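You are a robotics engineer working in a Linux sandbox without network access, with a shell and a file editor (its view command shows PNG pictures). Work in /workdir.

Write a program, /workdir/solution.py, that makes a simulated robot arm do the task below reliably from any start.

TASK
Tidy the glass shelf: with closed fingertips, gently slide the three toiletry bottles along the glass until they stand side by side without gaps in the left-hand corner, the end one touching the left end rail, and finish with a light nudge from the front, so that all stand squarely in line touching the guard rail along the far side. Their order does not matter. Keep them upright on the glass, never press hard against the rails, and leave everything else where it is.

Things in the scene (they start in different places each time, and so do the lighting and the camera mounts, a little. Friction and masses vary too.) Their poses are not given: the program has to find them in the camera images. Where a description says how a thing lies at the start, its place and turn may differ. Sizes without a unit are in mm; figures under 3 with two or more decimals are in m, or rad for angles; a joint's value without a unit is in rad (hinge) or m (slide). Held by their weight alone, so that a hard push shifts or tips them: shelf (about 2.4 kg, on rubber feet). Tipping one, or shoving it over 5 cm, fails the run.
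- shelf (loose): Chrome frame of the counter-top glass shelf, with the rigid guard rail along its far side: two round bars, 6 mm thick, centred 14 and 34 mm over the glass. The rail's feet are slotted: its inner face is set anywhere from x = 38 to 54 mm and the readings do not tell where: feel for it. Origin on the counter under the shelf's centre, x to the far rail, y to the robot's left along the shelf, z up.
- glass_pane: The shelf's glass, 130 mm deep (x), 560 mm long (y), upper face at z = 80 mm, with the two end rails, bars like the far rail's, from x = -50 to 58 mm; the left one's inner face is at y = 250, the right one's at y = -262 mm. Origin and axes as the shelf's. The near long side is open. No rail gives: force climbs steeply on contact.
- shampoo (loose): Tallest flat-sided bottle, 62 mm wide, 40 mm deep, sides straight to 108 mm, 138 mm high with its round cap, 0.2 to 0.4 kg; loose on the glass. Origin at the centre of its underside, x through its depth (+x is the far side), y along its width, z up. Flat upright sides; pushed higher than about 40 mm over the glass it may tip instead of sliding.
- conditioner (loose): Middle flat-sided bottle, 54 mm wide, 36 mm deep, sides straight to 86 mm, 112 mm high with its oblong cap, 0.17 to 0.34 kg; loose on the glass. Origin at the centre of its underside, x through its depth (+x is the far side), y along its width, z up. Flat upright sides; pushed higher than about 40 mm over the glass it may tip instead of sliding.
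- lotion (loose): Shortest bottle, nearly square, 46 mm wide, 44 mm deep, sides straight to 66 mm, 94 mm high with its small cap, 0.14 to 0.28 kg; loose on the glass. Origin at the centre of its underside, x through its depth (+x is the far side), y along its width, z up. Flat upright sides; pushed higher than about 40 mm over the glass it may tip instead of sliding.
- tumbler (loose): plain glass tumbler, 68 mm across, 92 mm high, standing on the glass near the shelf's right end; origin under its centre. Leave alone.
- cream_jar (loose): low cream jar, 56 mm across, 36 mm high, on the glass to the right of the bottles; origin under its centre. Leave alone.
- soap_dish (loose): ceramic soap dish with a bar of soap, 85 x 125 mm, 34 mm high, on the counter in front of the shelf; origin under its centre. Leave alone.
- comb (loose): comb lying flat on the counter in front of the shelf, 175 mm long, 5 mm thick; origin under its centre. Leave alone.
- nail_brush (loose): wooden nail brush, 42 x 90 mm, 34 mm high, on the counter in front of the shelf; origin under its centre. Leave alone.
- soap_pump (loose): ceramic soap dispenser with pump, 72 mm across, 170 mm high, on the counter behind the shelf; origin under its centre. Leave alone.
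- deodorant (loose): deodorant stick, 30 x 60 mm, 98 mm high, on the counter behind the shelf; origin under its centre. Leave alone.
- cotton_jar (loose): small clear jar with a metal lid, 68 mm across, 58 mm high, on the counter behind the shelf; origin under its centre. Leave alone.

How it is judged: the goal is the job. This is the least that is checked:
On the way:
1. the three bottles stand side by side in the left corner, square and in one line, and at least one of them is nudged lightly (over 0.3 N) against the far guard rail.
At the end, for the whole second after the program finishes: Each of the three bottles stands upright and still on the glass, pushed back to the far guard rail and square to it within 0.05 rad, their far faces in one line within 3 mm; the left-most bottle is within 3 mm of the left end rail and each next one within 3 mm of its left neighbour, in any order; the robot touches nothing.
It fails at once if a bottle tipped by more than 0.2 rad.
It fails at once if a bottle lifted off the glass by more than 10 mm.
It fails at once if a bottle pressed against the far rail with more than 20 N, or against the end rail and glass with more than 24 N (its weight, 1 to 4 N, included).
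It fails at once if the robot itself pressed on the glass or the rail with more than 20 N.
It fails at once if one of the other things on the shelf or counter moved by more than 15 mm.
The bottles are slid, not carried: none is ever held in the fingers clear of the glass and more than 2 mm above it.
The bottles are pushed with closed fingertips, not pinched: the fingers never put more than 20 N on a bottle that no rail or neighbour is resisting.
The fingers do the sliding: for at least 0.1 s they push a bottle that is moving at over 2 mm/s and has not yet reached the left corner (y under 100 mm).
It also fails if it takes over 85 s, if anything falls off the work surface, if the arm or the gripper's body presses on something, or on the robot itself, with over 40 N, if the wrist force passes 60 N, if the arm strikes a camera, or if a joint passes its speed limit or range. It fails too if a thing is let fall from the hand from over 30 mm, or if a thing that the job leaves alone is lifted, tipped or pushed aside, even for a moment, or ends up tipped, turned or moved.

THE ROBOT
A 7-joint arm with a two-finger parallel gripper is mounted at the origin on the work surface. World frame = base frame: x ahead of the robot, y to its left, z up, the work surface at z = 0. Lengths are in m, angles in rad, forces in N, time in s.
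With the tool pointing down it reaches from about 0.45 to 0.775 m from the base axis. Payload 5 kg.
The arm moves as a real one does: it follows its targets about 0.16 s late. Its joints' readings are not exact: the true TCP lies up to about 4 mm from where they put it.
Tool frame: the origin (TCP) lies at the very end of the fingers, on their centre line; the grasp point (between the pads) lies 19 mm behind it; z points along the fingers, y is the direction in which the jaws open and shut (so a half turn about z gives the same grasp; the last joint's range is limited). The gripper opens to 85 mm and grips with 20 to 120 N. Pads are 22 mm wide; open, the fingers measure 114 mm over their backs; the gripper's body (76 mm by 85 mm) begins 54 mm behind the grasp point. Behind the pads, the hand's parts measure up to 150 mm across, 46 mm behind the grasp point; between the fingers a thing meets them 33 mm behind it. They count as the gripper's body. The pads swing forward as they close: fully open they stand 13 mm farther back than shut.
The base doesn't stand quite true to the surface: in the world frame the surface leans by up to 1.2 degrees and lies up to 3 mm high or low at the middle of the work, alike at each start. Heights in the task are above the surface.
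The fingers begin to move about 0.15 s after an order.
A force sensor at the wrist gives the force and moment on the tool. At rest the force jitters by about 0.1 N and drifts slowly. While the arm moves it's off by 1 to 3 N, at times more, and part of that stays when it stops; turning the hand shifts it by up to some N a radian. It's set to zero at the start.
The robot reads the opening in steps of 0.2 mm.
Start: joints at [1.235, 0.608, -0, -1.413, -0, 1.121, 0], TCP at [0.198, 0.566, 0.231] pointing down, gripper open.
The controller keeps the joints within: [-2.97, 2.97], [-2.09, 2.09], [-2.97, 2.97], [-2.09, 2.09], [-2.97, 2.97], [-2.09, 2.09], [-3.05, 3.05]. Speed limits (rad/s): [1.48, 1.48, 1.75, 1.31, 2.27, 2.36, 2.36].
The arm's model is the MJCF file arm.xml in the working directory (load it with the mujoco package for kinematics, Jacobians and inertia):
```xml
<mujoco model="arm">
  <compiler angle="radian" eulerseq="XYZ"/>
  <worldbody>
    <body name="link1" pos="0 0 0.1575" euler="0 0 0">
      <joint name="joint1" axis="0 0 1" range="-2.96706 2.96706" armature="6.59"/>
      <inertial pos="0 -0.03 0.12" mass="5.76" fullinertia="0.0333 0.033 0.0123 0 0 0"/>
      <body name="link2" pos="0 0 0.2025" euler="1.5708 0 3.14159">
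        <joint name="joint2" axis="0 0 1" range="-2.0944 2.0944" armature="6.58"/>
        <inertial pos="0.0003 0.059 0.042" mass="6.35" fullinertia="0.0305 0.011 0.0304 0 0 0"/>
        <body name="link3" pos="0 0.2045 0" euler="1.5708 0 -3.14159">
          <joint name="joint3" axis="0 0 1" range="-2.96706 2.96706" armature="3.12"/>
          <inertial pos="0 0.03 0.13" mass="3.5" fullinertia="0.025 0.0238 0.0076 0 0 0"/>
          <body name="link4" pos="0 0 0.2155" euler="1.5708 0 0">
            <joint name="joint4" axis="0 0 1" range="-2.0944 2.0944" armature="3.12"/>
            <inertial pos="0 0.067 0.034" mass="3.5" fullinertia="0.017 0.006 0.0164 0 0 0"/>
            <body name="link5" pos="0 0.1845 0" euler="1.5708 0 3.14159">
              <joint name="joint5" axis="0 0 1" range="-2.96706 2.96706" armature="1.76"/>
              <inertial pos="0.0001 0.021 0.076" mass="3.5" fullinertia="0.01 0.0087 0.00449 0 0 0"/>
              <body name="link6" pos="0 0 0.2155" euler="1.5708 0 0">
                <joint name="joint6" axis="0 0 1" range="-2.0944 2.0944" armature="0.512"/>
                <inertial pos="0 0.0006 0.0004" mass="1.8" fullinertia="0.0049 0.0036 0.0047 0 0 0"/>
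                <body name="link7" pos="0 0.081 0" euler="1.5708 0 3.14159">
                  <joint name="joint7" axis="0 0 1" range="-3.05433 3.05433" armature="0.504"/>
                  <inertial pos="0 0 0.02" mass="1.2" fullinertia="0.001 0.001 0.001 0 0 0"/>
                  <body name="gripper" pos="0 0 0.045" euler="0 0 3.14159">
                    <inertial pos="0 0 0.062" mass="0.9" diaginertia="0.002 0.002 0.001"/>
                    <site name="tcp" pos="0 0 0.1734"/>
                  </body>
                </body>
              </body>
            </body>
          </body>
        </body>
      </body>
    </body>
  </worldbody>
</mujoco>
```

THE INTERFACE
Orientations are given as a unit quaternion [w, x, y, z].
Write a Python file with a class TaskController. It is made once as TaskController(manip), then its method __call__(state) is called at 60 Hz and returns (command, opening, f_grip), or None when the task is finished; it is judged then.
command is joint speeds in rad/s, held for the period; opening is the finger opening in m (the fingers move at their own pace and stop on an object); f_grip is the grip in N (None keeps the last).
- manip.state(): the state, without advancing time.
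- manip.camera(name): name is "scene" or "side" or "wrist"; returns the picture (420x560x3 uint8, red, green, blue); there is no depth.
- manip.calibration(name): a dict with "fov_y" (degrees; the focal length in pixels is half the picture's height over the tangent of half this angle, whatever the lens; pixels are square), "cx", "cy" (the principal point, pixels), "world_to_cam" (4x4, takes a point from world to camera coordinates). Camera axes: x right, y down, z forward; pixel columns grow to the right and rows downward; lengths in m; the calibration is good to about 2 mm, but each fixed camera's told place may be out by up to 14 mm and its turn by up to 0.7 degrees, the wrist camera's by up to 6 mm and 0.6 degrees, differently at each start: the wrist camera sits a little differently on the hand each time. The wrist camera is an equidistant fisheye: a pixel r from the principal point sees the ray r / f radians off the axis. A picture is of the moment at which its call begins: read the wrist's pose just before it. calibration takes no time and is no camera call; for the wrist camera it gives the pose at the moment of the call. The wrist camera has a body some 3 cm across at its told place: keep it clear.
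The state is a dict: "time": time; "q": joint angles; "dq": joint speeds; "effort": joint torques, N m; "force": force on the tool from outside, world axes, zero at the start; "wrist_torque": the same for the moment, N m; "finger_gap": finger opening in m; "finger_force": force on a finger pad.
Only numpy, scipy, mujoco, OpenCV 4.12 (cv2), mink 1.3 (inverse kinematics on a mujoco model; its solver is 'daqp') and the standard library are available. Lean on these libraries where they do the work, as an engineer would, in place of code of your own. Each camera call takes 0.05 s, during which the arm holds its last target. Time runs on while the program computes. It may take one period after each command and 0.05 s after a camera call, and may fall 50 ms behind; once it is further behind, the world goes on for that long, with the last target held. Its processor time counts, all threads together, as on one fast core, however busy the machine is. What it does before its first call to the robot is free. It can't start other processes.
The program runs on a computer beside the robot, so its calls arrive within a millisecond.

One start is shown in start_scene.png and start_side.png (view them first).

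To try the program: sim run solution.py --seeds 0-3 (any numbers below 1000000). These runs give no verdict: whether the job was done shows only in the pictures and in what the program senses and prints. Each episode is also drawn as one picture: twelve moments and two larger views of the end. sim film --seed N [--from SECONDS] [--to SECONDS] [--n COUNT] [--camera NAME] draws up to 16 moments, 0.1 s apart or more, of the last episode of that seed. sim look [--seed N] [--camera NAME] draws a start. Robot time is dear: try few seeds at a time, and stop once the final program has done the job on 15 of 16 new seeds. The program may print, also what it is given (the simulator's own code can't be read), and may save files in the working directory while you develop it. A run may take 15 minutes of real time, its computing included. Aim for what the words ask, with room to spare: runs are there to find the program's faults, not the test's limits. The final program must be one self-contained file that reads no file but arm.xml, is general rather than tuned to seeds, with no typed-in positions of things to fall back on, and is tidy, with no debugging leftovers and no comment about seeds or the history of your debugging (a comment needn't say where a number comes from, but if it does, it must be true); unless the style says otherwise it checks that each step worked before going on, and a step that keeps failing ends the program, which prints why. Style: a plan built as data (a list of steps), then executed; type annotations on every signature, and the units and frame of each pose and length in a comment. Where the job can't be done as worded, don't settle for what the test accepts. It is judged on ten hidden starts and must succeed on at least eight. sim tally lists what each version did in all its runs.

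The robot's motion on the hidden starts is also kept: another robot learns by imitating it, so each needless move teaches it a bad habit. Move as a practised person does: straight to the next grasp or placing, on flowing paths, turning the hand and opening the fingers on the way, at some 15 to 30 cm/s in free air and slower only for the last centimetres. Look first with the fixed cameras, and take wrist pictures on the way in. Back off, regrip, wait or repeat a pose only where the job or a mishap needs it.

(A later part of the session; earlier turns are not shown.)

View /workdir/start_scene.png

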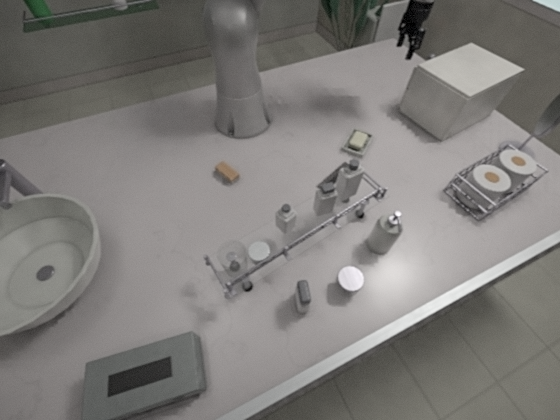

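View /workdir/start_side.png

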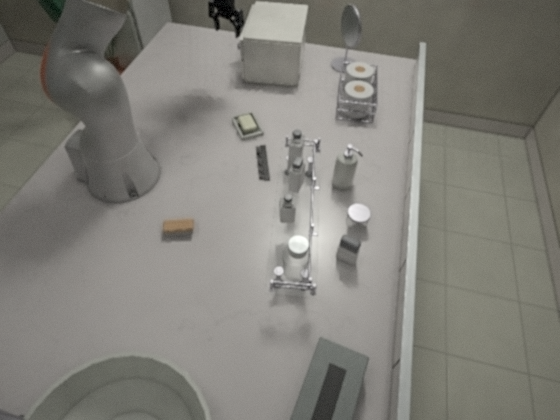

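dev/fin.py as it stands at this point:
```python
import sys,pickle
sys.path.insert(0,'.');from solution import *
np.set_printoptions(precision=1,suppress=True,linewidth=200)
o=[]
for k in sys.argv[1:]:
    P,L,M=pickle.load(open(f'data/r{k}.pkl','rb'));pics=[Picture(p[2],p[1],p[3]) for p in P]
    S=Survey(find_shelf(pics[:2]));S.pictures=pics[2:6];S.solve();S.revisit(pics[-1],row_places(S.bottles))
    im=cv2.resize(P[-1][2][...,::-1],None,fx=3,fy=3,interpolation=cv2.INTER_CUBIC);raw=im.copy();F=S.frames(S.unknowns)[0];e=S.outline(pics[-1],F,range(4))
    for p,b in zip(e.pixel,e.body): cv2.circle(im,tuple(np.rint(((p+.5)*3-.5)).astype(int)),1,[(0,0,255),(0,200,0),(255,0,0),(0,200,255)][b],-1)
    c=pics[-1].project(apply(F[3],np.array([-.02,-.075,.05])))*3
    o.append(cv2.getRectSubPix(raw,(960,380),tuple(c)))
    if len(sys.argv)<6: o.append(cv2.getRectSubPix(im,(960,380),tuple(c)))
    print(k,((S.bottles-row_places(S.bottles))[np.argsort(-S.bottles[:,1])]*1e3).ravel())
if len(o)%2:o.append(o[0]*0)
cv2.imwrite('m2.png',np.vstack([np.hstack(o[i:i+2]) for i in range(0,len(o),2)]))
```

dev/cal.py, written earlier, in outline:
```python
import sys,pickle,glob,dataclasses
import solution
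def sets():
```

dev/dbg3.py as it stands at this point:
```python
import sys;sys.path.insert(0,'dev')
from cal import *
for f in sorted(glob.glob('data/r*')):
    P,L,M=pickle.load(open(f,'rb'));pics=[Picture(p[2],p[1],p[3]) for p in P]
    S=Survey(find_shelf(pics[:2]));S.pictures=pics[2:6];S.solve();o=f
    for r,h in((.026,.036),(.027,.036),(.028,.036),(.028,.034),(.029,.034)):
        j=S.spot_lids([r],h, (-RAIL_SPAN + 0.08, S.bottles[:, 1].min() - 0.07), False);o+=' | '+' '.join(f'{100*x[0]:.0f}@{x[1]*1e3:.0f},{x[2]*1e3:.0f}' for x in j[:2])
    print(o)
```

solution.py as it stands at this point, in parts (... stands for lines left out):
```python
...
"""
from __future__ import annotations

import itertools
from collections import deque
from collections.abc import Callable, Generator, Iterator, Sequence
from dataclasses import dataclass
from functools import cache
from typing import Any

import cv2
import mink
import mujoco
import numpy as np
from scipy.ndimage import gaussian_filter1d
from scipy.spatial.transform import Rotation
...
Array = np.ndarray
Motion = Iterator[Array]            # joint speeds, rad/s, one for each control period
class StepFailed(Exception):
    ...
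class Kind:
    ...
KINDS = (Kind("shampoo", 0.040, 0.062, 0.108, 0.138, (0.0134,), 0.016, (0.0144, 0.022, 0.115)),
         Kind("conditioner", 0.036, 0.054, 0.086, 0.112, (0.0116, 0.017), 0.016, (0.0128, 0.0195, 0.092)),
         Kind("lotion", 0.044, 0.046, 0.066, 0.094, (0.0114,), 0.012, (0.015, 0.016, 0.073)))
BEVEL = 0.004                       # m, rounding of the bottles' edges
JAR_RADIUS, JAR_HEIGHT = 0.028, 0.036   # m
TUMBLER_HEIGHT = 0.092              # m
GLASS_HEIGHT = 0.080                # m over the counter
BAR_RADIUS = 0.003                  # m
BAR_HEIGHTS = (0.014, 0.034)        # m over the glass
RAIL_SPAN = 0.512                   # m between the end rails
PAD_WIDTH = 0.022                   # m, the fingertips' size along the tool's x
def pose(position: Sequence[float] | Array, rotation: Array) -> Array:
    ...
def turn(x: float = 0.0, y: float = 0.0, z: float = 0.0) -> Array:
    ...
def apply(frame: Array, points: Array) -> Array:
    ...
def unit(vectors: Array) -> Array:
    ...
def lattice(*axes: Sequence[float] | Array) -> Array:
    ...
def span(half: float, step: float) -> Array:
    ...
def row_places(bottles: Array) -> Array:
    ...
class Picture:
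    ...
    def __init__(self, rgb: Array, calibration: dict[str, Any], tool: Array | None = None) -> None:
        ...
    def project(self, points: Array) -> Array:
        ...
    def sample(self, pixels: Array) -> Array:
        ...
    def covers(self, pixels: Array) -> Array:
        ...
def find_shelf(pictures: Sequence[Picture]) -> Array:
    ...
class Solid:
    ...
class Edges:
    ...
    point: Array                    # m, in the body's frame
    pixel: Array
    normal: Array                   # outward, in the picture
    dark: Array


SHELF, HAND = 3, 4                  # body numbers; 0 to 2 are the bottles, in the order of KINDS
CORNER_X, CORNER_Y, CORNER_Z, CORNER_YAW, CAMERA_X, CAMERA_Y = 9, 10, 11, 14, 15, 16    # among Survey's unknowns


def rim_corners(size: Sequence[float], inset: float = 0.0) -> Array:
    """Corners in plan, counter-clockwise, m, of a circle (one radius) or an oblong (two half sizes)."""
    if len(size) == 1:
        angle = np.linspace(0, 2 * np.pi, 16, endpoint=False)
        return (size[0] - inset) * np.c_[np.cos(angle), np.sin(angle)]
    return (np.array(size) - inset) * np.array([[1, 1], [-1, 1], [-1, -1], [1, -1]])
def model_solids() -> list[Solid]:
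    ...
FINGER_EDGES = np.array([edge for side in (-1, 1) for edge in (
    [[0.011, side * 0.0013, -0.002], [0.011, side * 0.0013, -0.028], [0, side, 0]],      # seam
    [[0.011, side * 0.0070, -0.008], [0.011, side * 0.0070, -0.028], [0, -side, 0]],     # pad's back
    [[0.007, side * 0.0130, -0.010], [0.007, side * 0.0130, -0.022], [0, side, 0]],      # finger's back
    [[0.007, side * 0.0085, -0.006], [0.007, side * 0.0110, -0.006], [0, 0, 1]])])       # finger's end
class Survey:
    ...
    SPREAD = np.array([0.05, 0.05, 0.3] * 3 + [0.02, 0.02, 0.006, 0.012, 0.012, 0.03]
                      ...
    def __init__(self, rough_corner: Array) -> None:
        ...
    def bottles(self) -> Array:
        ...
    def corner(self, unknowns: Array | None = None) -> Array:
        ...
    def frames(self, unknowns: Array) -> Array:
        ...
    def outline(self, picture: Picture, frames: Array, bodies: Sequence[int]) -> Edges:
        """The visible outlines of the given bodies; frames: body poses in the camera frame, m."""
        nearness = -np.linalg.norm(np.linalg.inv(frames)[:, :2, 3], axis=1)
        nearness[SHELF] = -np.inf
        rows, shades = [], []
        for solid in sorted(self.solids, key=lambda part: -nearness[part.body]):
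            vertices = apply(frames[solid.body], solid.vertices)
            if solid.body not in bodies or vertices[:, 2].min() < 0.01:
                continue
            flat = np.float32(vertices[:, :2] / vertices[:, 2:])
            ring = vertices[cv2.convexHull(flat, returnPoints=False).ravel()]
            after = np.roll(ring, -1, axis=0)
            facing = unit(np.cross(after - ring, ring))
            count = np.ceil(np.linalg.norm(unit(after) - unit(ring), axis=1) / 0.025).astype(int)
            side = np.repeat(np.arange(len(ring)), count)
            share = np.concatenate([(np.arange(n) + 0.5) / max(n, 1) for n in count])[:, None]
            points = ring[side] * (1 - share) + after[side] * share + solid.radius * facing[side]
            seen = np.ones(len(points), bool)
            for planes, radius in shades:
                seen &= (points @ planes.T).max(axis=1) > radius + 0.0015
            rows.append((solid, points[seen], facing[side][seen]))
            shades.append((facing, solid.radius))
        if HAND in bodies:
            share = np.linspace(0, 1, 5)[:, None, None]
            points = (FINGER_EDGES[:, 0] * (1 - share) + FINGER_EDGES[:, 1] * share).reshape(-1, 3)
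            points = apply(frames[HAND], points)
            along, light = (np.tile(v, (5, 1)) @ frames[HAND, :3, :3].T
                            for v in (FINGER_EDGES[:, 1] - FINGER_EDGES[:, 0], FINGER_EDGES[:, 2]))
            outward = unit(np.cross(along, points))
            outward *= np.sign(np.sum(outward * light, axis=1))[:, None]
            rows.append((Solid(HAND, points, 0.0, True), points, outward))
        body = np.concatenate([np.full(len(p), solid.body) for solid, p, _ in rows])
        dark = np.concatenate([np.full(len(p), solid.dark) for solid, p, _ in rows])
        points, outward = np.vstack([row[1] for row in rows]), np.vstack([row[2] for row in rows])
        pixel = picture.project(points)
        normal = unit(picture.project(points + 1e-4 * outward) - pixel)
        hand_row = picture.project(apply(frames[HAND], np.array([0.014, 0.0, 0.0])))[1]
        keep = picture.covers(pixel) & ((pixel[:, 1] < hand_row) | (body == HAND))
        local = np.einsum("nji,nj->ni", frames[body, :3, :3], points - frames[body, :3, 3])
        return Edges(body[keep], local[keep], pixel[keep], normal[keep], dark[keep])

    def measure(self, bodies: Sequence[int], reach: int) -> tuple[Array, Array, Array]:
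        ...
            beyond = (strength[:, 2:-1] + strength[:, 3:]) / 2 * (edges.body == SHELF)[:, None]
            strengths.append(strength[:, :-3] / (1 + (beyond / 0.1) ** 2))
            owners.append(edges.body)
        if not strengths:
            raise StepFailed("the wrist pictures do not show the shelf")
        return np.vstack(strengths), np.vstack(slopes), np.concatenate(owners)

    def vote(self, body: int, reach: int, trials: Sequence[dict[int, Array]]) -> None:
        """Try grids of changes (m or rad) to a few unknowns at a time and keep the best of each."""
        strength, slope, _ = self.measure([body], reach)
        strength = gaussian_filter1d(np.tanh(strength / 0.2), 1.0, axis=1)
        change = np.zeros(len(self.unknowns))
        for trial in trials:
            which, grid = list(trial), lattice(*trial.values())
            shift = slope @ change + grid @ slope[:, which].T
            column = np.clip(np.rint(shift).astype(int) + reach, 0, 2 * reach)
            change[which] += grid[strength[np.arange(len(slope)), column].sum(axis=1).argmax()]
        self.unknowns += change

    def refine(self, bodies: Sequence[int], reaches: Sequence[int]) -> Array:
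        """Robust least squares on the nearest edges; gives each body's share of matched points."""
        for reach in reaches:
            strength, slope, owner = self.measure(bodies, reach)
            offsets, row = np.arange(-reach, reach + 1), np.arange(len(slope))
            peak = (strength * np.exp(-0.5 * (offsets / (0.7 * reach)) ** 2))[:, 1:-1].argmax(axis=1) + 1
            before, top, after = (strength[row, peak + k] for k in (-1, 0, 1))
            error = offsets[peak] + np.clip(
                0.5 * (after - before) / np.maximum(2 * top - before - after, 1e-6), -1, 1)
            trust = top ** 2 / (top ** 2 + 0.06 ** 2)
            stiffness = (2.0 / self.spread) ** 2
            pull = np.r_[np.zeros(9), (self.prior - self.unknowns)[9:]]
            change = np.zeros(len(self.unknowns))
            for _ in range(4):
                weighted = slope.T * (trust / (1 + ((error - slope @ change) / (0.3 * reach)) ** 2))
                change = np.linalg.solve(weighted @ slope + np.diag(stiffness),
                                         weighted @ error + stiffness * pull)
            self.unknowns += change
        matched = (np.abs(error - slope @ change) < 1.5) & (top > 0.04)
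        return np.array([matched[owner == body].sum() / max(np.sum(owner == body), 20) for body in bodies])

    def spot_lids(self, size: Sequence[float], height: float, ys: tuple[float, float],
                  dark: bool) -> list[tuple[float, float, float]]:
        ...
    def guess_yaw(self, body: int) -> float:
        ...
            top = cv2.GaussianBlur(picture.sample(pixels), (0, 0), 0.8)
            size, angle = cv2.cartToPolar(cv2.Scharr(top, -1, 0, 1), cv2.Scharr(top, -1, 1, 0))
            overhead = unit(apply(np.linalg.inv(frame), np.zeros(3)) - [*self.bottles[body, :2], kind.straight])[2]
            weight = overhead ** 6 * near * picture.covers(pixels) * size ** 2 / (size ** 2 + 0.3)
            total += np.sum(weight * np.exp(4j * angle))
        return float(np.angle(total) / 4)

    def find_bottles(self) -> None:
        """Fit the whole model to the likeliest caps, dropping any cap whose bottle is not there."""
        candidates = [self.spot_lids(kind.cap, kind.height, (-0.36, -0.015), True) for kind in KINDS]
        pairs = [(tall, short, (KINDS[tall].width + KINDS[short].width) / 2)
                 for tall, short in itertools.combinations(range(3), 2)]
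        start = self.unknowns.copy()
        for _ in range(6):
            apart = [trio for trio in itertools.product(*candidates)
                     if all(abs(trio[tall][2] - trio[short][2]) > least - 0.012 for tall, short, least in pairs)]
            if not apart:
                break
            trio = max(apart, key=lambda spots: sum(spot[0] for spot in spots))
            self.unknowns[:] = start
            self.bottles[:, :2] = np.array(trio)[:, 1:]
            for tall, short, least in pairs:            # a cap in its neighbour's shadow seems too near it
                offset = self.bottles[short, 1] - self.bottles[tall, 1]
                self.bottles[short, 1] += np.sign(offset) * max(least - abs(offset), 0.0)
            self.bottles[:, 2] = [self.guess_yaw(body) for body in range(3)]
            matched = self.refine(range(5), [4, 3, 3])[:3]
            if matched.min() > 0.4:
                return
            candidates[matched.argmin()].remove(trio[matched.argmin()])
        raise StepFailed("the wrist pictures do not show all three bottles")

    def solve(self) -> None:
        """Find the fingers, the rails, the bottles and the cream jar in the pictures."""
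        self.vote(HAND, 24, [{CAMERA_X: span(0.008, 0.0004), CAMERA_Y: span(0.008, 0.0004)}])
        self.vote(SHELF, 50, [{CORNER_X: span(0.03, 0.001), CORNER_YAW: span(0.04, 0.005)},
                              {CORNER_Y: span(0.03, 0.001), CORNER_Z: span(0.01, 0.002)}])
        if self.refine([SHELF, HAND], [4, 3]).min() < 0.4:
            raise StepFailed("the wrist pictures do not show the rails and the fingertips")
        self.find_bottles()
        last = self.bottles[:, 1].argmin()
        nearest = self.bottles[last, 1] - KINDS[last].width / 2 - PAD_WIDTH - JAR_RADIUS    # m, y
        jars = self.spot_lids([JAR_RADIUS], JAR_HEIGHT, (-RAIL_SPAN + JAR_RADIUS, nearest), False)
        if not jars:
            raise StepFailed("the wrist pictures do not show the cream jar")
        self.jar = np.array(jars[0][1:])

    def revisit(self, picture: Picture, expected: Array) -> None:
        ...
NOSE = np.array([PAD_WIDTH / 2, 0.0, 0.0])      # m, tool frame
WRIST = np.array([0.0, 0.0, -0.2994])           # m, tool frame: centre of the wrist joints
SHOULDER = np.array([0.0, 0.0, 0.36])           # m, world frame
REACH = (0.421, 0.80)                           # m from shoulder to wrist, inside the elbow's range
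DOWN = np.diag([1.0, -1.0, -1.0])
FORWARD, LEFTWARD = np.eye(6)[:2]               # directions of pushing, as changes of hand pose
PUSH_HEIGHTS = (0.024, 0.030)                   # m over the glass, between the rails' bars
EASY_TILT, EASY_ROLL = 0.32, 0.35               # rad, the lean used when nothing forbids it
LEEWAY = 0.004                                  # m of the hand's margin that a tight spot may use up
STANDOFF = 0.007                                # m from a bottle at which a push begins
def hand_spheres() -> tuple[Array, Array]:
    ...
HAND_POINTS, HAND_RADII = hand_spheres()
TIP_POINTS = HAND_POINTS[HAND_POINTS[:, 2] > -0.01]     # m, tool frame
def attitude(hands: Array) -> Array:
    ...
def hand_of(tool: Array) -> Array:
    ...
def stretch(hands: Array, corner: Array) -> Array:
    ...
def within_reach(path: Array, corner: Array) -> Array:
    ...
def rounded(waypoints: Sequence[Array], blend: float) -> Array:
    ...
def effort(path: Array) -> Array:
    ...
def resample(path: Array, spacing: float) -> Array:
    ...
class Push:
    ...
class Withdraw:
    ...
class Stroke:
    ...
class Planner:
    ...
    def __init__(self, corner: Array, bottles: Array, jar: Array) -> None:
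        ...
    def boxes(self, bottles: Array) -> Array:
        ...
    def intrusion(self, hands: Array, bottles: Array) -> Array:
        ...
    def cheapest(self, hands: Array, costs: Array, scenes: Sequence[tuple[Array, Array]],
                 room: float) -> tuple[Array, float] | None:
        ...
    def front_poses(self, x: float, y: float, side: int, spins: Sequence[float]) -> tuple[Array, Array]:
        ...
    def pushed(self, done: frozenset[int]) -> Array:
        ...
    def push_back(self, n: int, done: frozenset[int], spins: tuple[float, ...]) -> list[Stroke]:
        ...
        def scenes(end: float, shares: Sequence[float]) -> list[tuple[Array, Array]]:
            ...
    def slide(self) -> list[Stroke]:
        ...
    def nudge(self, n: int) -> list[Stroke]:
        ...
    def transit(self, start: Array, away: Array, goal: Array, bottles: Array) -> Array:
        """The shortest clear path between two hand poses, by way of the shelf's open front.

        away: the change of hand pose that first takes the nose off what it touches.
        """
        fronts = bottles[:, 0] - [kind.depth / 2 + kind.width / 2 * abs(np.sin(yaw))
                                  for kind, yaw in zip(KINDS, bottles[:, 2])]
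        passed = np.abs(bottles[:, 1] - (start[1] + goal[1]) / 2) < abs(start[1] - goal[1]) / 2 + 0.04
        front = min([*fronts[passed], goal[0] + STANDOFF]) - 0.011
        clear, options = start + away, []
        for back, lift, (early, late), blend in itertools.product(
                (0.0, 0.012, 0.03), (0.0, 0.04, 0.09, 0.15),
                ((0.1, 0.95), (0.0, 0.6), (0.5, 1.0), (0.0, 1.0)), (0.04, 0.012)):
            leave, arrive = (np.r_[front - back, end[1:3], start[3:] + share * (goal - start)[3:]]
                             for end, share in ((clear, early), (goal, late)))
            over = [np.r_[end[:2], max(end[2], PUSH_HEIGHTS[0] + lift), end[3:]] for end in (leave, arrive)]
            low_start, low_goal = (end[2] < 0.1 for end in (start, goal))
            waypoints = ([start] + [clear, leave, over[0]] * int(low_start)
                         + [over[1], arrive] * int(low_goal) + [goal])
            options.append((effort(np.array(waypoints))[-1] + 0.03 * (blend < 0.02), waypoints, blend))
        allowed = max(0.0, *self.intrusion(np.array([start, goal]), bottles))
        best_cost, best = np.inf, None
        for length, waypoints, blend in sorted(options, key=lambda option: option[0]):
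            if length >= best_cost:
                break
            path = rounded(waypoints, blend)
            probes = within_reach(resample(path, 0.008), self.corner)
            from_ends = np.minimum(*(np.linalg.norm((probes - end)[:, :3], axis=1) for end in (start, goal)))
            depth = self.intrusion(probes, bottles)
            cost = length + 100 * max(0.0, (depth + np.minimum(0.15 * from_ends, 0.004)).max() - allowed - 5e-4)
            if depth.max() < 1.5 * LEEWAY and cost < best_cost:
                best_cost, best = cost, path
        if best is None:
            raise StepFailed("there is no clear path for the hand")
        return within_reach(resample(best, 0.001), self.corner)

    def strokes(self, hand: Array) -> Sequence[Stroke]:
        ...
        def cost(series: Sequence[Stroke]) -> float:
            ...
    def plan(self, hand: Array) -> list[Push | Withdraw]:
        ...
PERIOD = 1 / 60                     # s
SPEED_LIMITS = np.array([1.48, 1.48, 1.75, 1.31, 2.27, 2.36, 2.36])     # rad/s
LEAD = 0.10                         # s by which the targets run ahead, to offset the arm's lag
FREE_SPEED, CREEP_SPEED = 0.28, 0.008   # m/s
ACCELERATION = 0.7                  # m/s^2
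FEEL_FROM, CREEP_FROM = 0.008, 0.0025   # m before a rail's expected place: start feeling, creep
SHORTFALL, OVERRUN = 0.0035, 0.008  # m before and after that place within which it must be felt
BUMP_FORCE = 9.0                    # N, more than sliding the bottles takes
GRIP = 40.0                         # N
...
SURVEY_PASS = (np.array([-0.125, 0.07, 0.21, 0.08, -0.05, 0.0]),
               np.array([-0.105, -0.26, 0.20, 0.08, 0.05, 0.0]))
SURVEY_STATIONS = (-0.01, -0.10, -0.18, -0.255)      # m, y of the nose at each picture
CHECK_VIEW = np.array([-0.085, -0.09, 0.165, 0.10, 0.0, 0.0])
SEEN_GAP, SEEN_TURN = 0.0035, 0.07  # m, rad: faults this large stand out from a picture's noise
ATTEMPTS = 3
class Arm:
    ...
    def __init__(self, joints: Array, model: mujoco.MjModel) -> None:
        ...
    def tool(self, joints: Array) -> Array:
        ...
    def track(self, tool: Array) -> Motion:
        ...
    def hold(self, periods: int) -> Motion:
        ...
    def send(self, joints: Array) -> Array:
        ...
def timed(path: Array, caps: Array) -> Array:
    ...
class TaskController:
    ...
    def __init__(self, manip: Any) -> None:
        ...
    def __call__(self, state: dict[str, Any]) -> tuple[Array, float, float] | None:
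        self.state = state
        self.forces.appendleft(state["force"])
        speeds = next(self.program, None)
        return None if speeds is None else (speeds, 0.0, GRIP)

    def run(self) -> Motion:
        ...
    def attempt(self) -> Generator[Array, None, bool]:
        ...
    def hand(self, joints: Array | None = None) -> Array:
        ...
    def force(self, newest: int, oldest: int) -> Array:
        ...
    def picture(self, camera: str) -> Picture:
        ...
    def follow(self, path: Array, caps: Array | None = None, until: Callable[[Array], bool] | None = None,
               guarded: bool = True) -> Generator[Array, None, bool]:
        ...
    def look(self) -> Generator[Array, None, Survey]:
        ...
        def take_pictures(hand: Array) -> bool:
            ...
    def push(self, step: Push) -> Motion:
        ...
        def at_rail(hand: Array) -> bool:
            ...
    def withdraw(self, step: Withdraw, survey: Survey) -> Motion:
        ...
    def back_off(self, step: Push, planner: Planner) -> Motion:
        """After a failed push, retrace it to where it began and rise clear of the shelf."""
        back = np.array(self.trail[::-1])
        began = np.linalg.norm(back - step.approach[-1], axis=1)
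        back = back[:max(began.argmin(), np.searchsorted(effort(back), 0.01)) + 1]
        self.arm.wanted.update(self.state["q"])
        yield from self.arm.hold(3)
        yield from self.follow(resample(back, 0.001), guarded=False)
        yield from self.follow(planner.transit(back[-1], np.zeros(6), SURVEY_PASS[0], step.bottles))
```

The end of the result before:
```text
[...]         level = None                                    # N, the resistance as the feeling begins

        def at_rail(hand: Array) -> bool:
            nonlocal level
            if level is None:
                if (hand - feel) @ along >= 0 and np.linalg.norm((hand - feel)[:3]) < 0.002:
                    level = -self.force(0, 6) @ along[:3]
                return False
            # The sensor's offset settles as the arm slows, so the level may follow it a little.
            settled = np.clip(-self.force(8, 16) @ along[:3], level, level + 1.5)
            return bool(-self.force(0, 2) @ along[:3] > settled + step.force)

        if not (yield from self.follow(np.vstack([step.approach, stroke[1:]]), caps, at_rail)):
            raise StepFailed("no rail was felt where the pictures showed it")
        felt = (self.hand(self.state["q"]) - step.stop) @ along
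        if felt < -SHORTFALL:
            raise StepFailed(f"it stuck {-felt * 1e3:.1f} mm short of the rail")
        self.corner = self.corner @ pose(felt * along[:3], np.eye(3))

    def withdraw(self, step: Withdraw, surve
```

```bash
cd /workdir; python - <<'E'
s=open('solution.py').read()
def sub(a,b):
    global s
    assert a in s,a
    s=s.replace(a,b)
sub("        for solid in sorted(self.solids, key=lambda part: -nearness[part.body]):\n","        for solid in (part for body in np.argsort(-nearness) for part in self.solids if part.body == body):\n")
sub("trio = max(apart, key=lambda spots: sum(spot[0] for spot in spots))","trio = apart[np.array(apart)[:, :, 0].sum(axis=1).argmax()]")
sub("key=lambda option: option[0]","key=itemgetter(0)");sub("from functools import cache\n","from functools import cache\nfrom operator import itemgetter\n")
sub("| None:\n        self.state = state","| None:\n        \"\"\"Joint speeds (rad/s), finger opening (m) and grip (N) for one period; None when finished.\"\"\"\n        self.state = state")
open('solution.py','w').write(s)
E
grep -n lambda solution.py; OMP_NUM_THREADS=1 python dev/fin.py 89386 59 90525 11318 96414; sim run solution.py --seeds 100-103; sim run solution.py --seeds 104-107
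```

```text
89386 [ -0.8  -1.   36.1  -0.4  -0.6 -18.2  -1.   -0.9  14.1]
59 [-1.1 -0.3 13.  -0.1 -0.5  6.3 -0.8 -0.7  0.6]
90525 [ -1.   -1.1  10.9  -1.9  -1.4 -10.6  -0.8  -1.7  -3.8]
11318 [ -2.3  -0.8 -31.1  -0.5  -0.6 -16.7  -1.   -1.6   4. ]
96414 [-0.7 -1.3 32.5 -1.4 -2.   5.2 -0.8  0.3  1.1]
seed 100: ran (26.47 s, 0.39 s of it while the program computed)
  peaks (forces smoothed over 0.04 s; joint_speed as a share of its limit): {'wrist_N': 7.62, 'joint_speed': 0.67}
  printed:
    Done: the bottles stand in a row in the corner.
seed 101: ran (24.32 s, 0.39 s of it while the program computed)
  peaks (forces smoothed over 0.04 s; joint_speed as a share of its limit): {'wrist_N': 10.14, 'joint_speed': 0.56}
  printed:
    Done: the bottles stand in a row in the corner.
seed 102: ran (23.77 s, 0.38 s of it while the program computed)
  peaks (forces smoothed over 0.04 s; joint_speed as a share of its limit): {'wrist_N': 10.57, 'joint_speed': 0.71}
  printed:
    Done: the bottles stand in a row in the corner.
seed 103: ran (24.13 s, 0.43 s of it while the program computed)
  peaks (forces smoothed over 0.04 s; joint_speed as a share of its limit): {'wrist_N': 7.8, 'joint_speed': 0.63}
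  printed:
    Done: the bottles stand in a row in the corner.
seed 100 drawn, picture: /workdir/pics/film_43_100.png
seed 101 drawn, picture: /workdir/pics/film_43_101.png
seed 102 drawn, picture: /workdir/pics/film_43_102.png
seed 103 drawn, picture: /workdir/pics/film_43_103.png
4 run
seed 104: ran (16.23 s, 0.4 s of it while the program computed)
  peaks (forces smoothed over 0.04 s; joint_speed as a share of its limit): {'wrist_N': 25.24, 'joint_speed': 0.64}
  printed:
    Could not slide the row into the corner: the hand met something unexpected.
    Giving up: the hand met something unexpected.
seed 105: ran (24.96 s, 0.42 s of it while the program computed)
  peaks (forces smoothed over 0.04 s; joint_speed as a share of its limit): {'wrist_N': 10.64, 'joint_speed': 0.7}
  printed:
    Done: the bottles stand in a row in the corner.
seed 106: ran (24.51 s, 0.41 s of it while the program computed)
  peaks (forces smoothed over 0.04 s; joint_speed as a share of its limit): {'wrist_N': 7.99, 'joint_speed': 0.63}
  printed:
    Done: the bottles stand in a row in the corner.
seed 107: ran (23.24 s, 0.44 s of it while the program computed)
  peaks (forces smoothed over 0.04 s; joint_speed as a share of its limit): {'wrist_N': 7.98, 'joint_speed': 0.62}
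  printed:
    Done: the bottles stand in a row in the corner.
seed 104 drawn, picture: /workdir/pics/film_47_104.png
seed 105 drawn, picture: /workdir/pics/film_47_105.png
seed 106 drawn, picture: /workdir/pics/film_47_106.png
seed 107 drawn, picture: /workdir/pics/film_47_107.png
4 run
```

View /workdir/pics/film_47_104.png

```bash
cd /workdir; cat solution.py dev/wrap.py > dev/run.py; sim run dev/run.py --seeds 104-104
```

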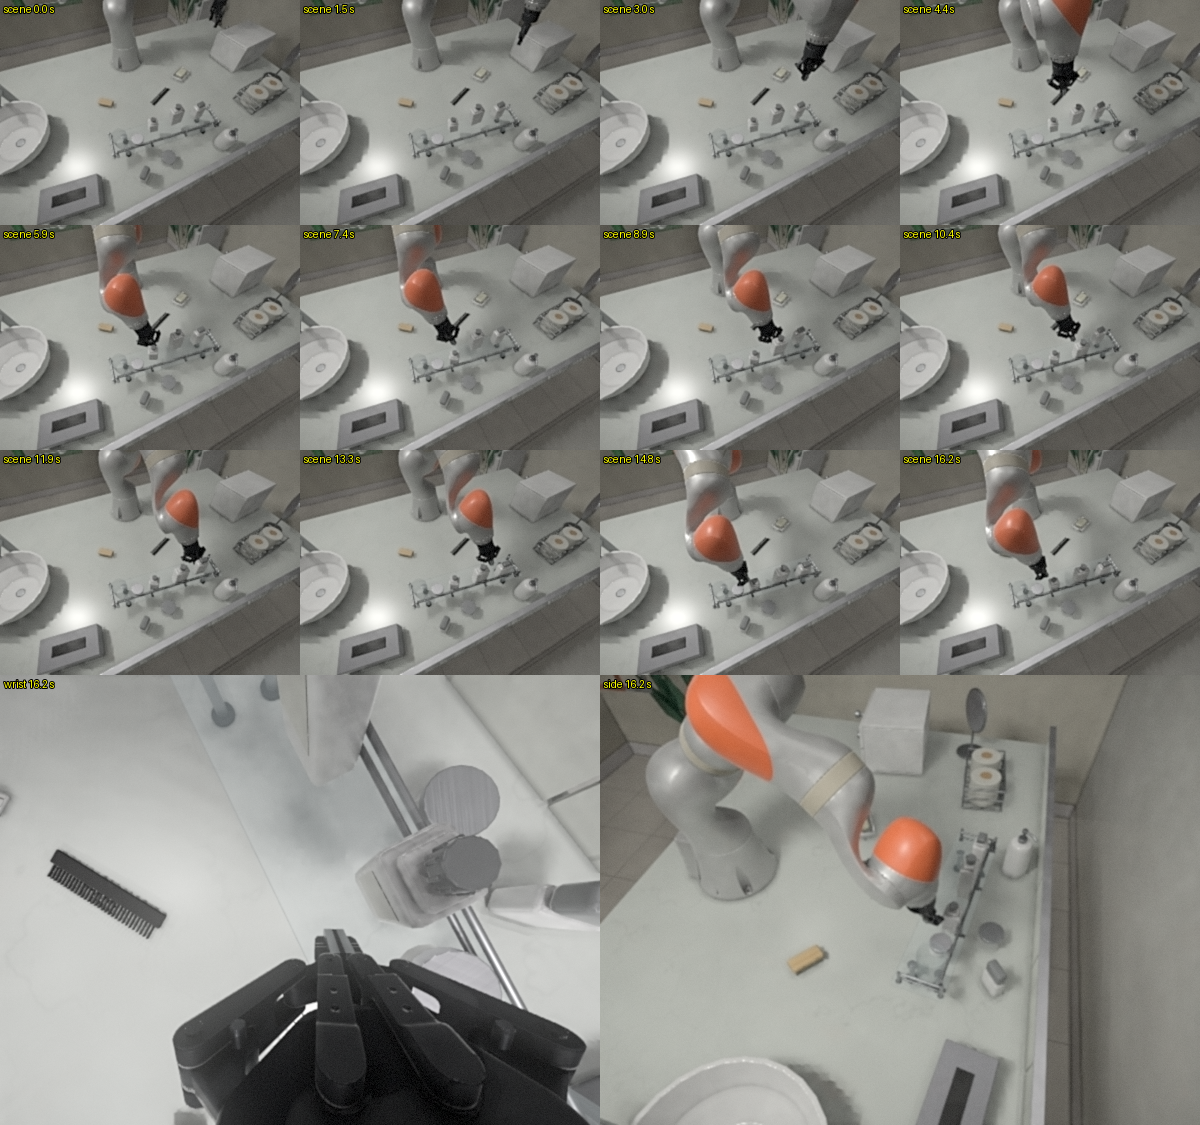

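```text
seed 104: ran (25.06 s, 0.47 s of it while the program computed)
  peaks (forces smoothed over 0.04 s; joint_speed as a share of its limit): {'wrist_N': 10.17, 'joint_speed': 0.62}
  printed:
    corner [764.2 206.4  82.1] yaw -0.13 lean [-5.8 10.6] bottles [ -78.1 -193.    67.7  -72.4  -75.2  156.8  -71.9 -312.2  -79.3] jar [ -28.5 -400. ]
    push-s 0.7 (18/20); push-c -0.1 (18/20); push-l -0.1 (18/20); slide-r 1.1 (0/17); nudge-l 0.1 (18/20); nudge-s -0.0 (18/20); nudge-c -0.1 (18/20); final err [-1.4  0.1 -2.6 -2.3 -0.8  1.8 -1.1 -0.4 10.6]
    Done: the bottles stand in a row in the corner.
    log 44322
seed 104 drawn, picture: /workdir/pics/film_48_104.png
1 run
```

```bash
cd /workdir; export OMP_NUM_THREADS=1; cat > dev/dbg3.py <<'E'
import sys;sys.path.insert(0,'dev')
from cal import *
P,L,M=pickle.load(open('data/r44322.pkl','rb'));pics=[Picture(p[2],p[1],p[3]) for p in P];C0=find_shelf(pics[:2]);r=np.random.default_rng(0)
for k in range(10):
    S=Survey(C0@pose(r.normal(0,.003,3)*[1,1,0],turn(z=r.normal(0,.007))));S.pictures=pics[2:6];S.raw=[p[2] for p in P[2:6]];S.solve()
    print(S.corner()[:3,3]*1e3,S.bottles.ravel()*1e3,S.jar*1e3,S.refine(range(5),[3])*100)
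for k in KINDS: print(k.name,np.array(S.spot_lids(k.cap,k.height,(-.36,-.015),True))[:3].ravel()*1e3)
print(np.array(S.spot_lids([JAR_RADIUS],JAR_HEIGHT,(-.484,-.385),False))[:4].ravel()*1e3)
cv2.imwrite('m.png',np.vstack([np.hstack([draw(S,n,1.8)[60:420] for n in ns]) for ns in((0,1),(2,3))]))
# tracking error: measured nose to the asked-for path, per step
for f in sorted(glob.glob('data/r*'))[:13]:
    P,L,M=pickle.load(open(f,'rb'));o=[]
    for n,a,b in M[:7]:
        A=L[a+4:b-2,1:4];W=L[a:b,7:10];s,d=W[:-1],np.diff(W,axis=0);u=np.clip(((A[:,None]-s)*d).sum(-1)/((d*d).sum(-1)+1e-15),0,1)
        o.append(np.linalg.norm(A[:,None]-s-u[...,None]*d,axis=-1).min(1).max()*1e3)
    print(f,np.array(o))
E
python dev/dbg3.py
```

View /workdir/m.png

```text
[764.4 206.6  81.9] [ -80.  -192.9   11.6  -73.2  -75.1  151.   -73.3 -312.  -108. ] [ -30.  -401.5] [61.4 68.5 73.1 90.4 87.5]
[764.2 206.4  82.1] [ -78.1 -193.    66.2  -72.4  -75.2  156.4  -71.8 -312.2  -77.8] [ -28.5 -400. ] [63.4 69.1 72.6 73.9 87.5]
[764.1 206.3  82.2] [ -77.9 -193.    69.2  -72.2  -75.2  158.   -24.6 -307.    20.9] [ -28.5 -400. ] [64.8 68.3 42.2 78.  87.5]
[764.2 206.4  82.1] [ -78.2 -193.    68.7  -72.4  -75.2  155.8  -72.  -312.2  -84.4] [ -28.5 -400. ] [64.2 68.5 74.  73.9 87.5]
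[764.2 206.4  82.1] [ -78.1 -193.    68.8  -72.4  -75.1  157.7  -72.  -312.2  -84.7] [ -28.5 -400. ] [63.8 69.1 73.3 74.7 87.5]
[764.2 206.3  82.1] [ -78.1 -193.    73.5  -72.3  -75.1  157.8  -72.  -312.1  -84.7] [ -28.5 -400. ] [64.6 69.6 73.6 74.3 87.5]
[764.1 206.3  82.2] [ -77.9 -193.    72.9  -72.2  -75.1  156.6  -24.6 -307.    21.1] [ -28.5 -400. ] [65.2 68.3 41.6 78.2 87.5]
[764.2 206.4  82.1] [ -78.2 -193.    73.3  -72.4  -75.1  157.5  -72.1 -312.1  -85.7] [ -28.5 -400. ] [65.  68.5 73.6 74.1 87.5]
[764.1 206.3  82.2] [ -77.9 -193.    71.6  -72.1  -75.1  155.8  -24.6 -307.    21. ] [ -28.5 -400. ] [64.8 68.9 41.6 77.8 87.5]
[764.  206.3  82.2] [ -77.9 -193.    71.   -72.2  -75.1  158.   -24.6 -307.    21.6] [ -28.5 -400. ] [64.8 68.3 42.2 78.  87.5]
shampoo [ 330.9  -78.  -193.5  254.5  -67.5 -277.5  251.5  -67.5 -298.5]
conditioner [ 700.7  -72.   -75.   318.2  -78.  -192.   269.7  -72.  -297. ]
lotion [ 339.   -70.5 -298.5  311.5  -72.  -312.   302.   -75.  -331.5]
[ 547.   -28.5 -400.   133.7  -40.5 -467.5  132.7  -78.  -385.   130.5  -78.  -415. ]
data/r11318.pkl [3.1 3.4 3.3 3.2 1.2 3.1 3.2]
data/r13379.pkl [3.4 3.  3.3 1.9 1.2 2.7 2.8]
data/r15740.pkl [3.  3.2 2.9 2.3 0.9 1.4 3. ]
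data/r18304.pkl [4.3 2.9 2.1 1.4 1.3 2.7 2.7]
data/r19163.pkl [3.1 3.5 3.7 1.7 1.5 3.3 3.7]
data/r19709.pkl [3.  3.4 3.5 1.6 1.4 3.3 2.7]
data/r44322.pkl [3.  3.7 3.6 1.6 1.5 3.3 3.4]
data/r46688.pkl [2.9 3.2 2.5 1.2 2.5 2.5 2.5]
data/r59.pkl [3.1 3.1 2.8 1.8 1.1 3.4 2.3]
data/r82163.pkl [3.2 3.2 2.8 2.9 1.  1.8 3.3]
data/r89386.pkl [3.2 3.6 3.6 3.7 1.4 3.3 3.4]
data/r90525.pkl [3.2 3.3 3.2 3.2 1.2 3.1 2.9]
data/r96414.pkl [3.  3.1 2.4 1.6 0.8 1.3 2.7]
```

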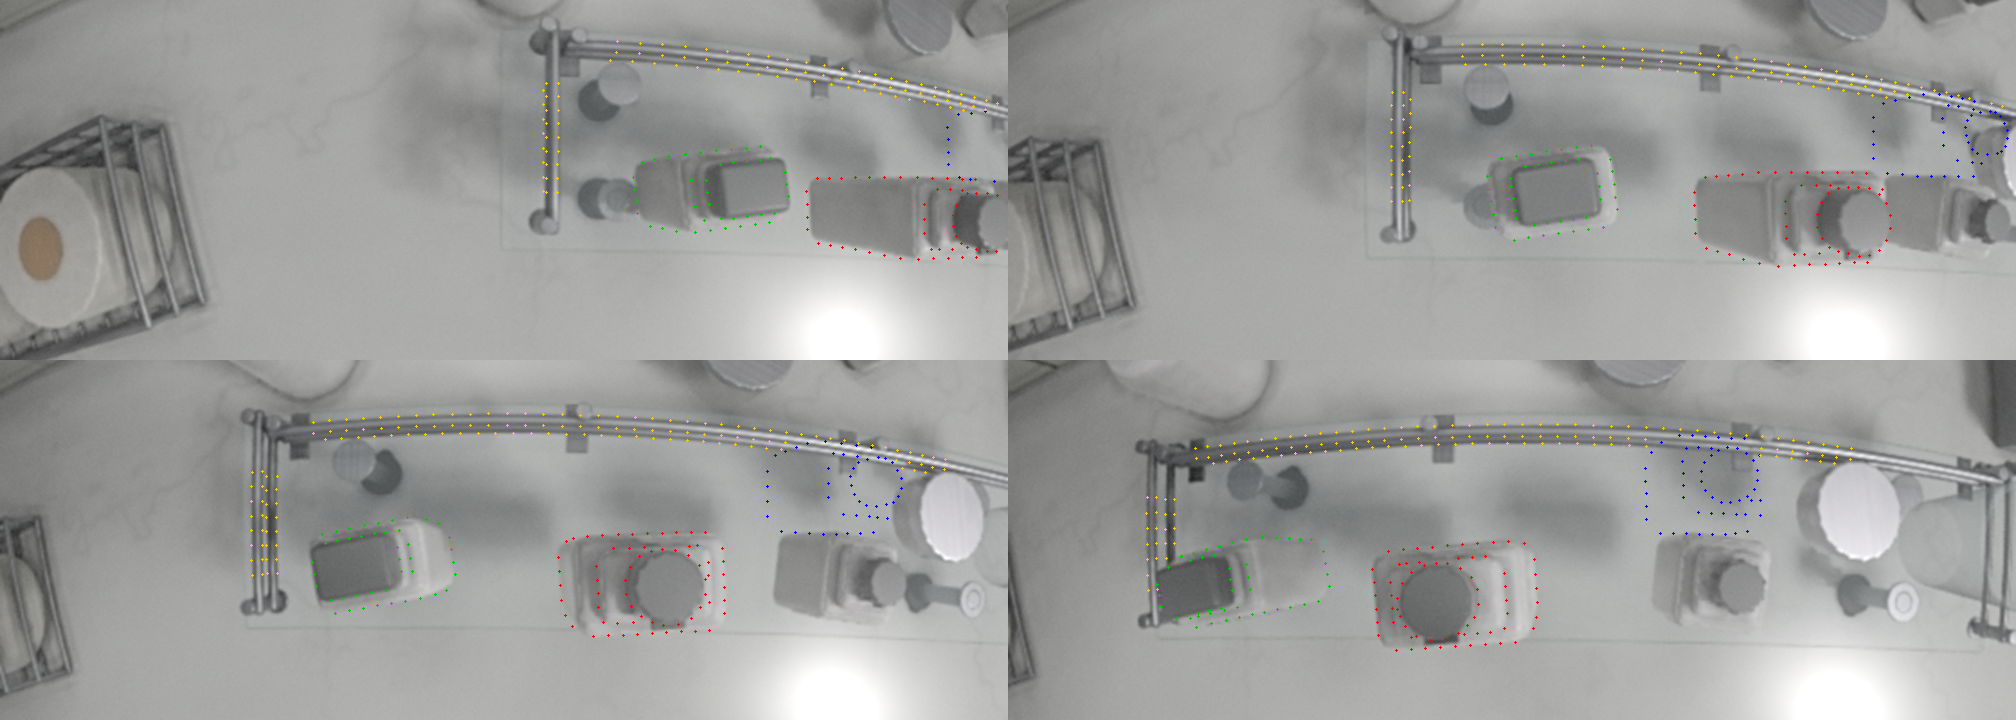

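```bash
cd /workdir; export OMP_NUM_THREADS=1; cp solution.py dev/prev.py; python - <<'E'
s=open('solution.py').read()
def rep(a,b,new):
    global s
    i=s.index(a);j=s.index(b,i) if b else len(s);s=s[:i]+new+s[j:]
def sub(a,b):
    global s
    assert a in s,a
    s=s.replace(a,b)
rep("    def vote(self","    def refine",'''    def vote(self, bodies: Sequence[int], reach: int, trials: Sequence[dict[int, Array]]) -> None:
        """Try grids of changes (m or rad) to a few unknowns at a time and keep the best of each."""
        strength, slope, _ = self.measure(bodies, reach)
        strength = gaussian_filter1d(np.tanh(strength / 0.2), 1.0, axis=1)
        change = np.zeros(len(self.unknowns))
        for trial in trials:
            which, grid = list(trial), lattice(*trial.values())
            rows = np.flatnonzero(slope[:, which].any(axis=1))
            shift = slope[rows] @ change + grid @ slope[rows][:, which].T
            column = np.clip(np.rint(shift).astype(int) + reach, 0, 2 * reach)
            change[which] += grid[strength[rows, column].sum(axis=1).argmax()]
        self.unknowns += change

''')
sub("self.vote(HAND, 24,","self.vote([HAND], 24,");sub("self.vote(SHELF, 50,","self.vote([SHELF], 50,")
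sub("                              {CORNER_Y: span(0.03","                                {CORNER_Y: span(0.03")
rep("    def find_bottles","    def solve",'''    def find_bottles(self) -> None:
        """Fit the whole model to the likeliest caps, dropping any cap whose bottle is not there."""
        candidates = [self.spot_lids(kind.cap, kind.height, (-0.36, -0.015), True) for kind in KINDS]
        pairs = [(a, b, (KINDS[a].width + KINDS[b].width) / 2) for a, b in itertools.combinations(range(3), 2)]
        start, best, best_match = self.unknowns.copy(), self.unknowns.copy(), 0.0
        for _ in range(6):
            apart = [trio for trio in itertools.product(*candidates)
                     if all(abs(trio[a][2] - trio[b][2]) > least - 0.015 for a, b, least in pairs)]
            if not apart or best_match > SURE_MATCH:
                break
            trio = apart[np.array(apart)[:, :, 0].sum(axis=1).argmax()]
            self.unknowns[:] = start
            self.bottles[:, :2] = np.array(trio)[:, 1:]
            self.bottles[:, 2] = [self.guess_yaw(body) for body in range(3)]
            # A cap's dark side or a neighbour's shadow can pass for its top: let the whole outline decide.
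            self.vote(range(3), 40, [{3 * body: span(0.003, 0.001), 3 * body + 1: span(0.02, 0.001)}
                                     for body in range(3)])
            self.bottles[:, 2] = [self.guess_yaw(body) for body in range(3)]
            matched = self.refine(range(5), [4, 3, 3])[:3]
            if matched.min() > best_match:
                best, best_match = self.unknowns.copy(), matched.min()
            candidates[matched.argmin()].remove(trio[matched.argmin()])
        if best_match < LEAST_MATCH:
            raise StepFailed("the wrist pictures do not show all three bottles")
        self.unknowns[:] = best

''')
sub("# among Survey's unknowns\n","# among Survey's unknowns\nSURE_MATCH, LEAST_MATCH = 0.56, 0.48    # share of a bottle's outline that lies on edges in the pictures\n")
sub("        yield from self.follow(resample(back, 0.001), guarded=False)\n","        yield from self.follow(resample(back, 0.001), guarded=False)\n        self.forces = deque([self.state[\"force\"]], self.forces.maxlen)     # the bump is over\n")
open('solution.py','w').write(s)
E
cat > dev/stress.py <<'E'
import sys;sys.path.insert(0,'dev')
from cal import *
from multiprocessing import Pool
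import time
def one(f):
    P,L,M=pickle.load(open(f,'rb'));r=np.random.default_rng(0);R=[];ms=[];T=[];fails=0
    mk=lambda g,n:[Picture(np.clip(p[2]*g+r.normal(0,n,p[2].shape),0,255).astype(np.uint8),p[1],p[3]) for p in P[:6]]
    C0=find_shelf(mk(1,0)[:2])
    for k in range(14):
        S=Survey(C0@pose(r.normal(0,.004,3)*[1,1,0],turn(z=r.normal(0,.007))));S.pictures=mk(r.uniform(.8,1.1),1.5)[2:];t=time.time()
        try:S.solve()
        except StepFailed: fails+=1;continue
        T.append(time.time()-t);R.append(apply(np.linalg.inv(C0)@S.corner(),np.c_[np.vstack([S.bottles[:,:2],S.jar,[0,0]]),np.full(5,.024)])[:,:2]);ms.append(S.refine(range(5),[3])[:3].min())
    d=np.linalg.norm(R-np.median(R,0),axis=-1).max(0)*1e3
    return f'{f} fails {fails} worst dev (s,c,l,jar,corner) {d} match {min(ms):.2f} t {np.mean(T):.2f}'
print('\n'.join(Pool(4).map(one,sorted(glob.glob('data/r*')))))
E
python dev/stress.py
python - <<'E'
import pickle,glob,numpy as np
from scipy.signal import lfilter
for lead in(.05,.06,.07,.08,.1):
  E=[]
  for f in sorted(glob.glob('/workdir/data/r*'))[:6]:
    P,L,M=pickle.load(open(f,'rb'))
    for n,a,b in M[:7]:
        W=L[a+1:b,7:10]-L[a+1,7:10];v=lfilter([.5],[1,-.5],np.diff(W,axis=0,prepend=W[:1])*60,axis=0);y=np.repeat(W+lead*v,8,0)
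        for tau in(.08,.037): k=np.exp(-1/480/tau);y=lfilter([1-k],[1,-k],y,axis=0)
        A=y[::8];s,d=W[:-1],np.diff(W,axis=0);u=np.clip(((A[:,None]-s)*d).sum(-1)/((d*d).sum(-1)+1e-15),0,1)
        E.append(np.linalg.norm(A[:,None]-s-u[...,None]*d,axis=-1).min(1).max()*1e3)
  print(lead,np.mean(E).round(2),np.max(E).round(2))
E
```

```text
data/r11318.pkl fails 0 worst dev (s,c,l,jar,corner) [0.2 0.2 0.1 1.6 0.1] match 0.61 t 0.29
data/r13379.pkl fails 0 worst dev (s,c,l,jar,corner) [1.1 0.2 0.1 0.3 0.3] match 0.59 t 0.38
data/r15740.pkl fails 0 worst dev (s,c,l,jar,corner) [0.1 0.1 0.1 3.  0.1] match 0.73 t 0.29
data/r18304.pkl fails 0 worst dev (s,c,l,jar,corner) [0.1 0.1 0.2 2.1 0.1] match 0.56 t 0.29
data/r19163.pkl fails 0 worst dev (s,c,l,jar,corner) [0.1 0.1 0.3 0.8 0.1] match 0.62 t 0.29
data/r19709.pkl fails 0 worst dev (s,c,l,jar,corner) [0.2 0.1 0.2 2.1 0.1] match 0.62 t 0.32
data/r44322.pkl fails 0 worst dev (s,c,l,jar,corner) [0.1 0.1 0.1 0.3 0.1] match 0.64 t 0.29
data/r46688.pkl fails 0 worst dev (s,c,l,jar,corner) [0.1 0.1 0.1 0.2 0.2] match 0.67 t 0.29
data/r59.pkl fails 0 worst dev (s,c,l,jar,corner) [0.1 0.1 0.1 1.6 0.1] match 0.60 t 0.29
data/r82163.pkl fails 0 worst dev (s,c,l,jar,corner) [0.1 0.2 0.1 0.2 0.1] match 0.71 t 0.29
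data/r89386.pkl fails 0 worst dev (s,c,l,jar,corner) [0.  0.1 0.  1.5 0. ] match 0.61 t 0.30
data/r90525.pkl fails 0 worst dev (s,c,l,jar,corner) [0.2 0.1 0.1 2.2 0.1] match 0.62 t 0.29
data/r96414.pkl fails 0 worst dev (s,c,l,jar,corner) [0.1 0.1 0.1 1.5 0. ] match 0.68 t 0.29
0.05 1.0 1.41
0.06 0.57 0.74
0.07 0.38 0.5
0.08 0.83 1.25
0.1 2.18 3.37
```

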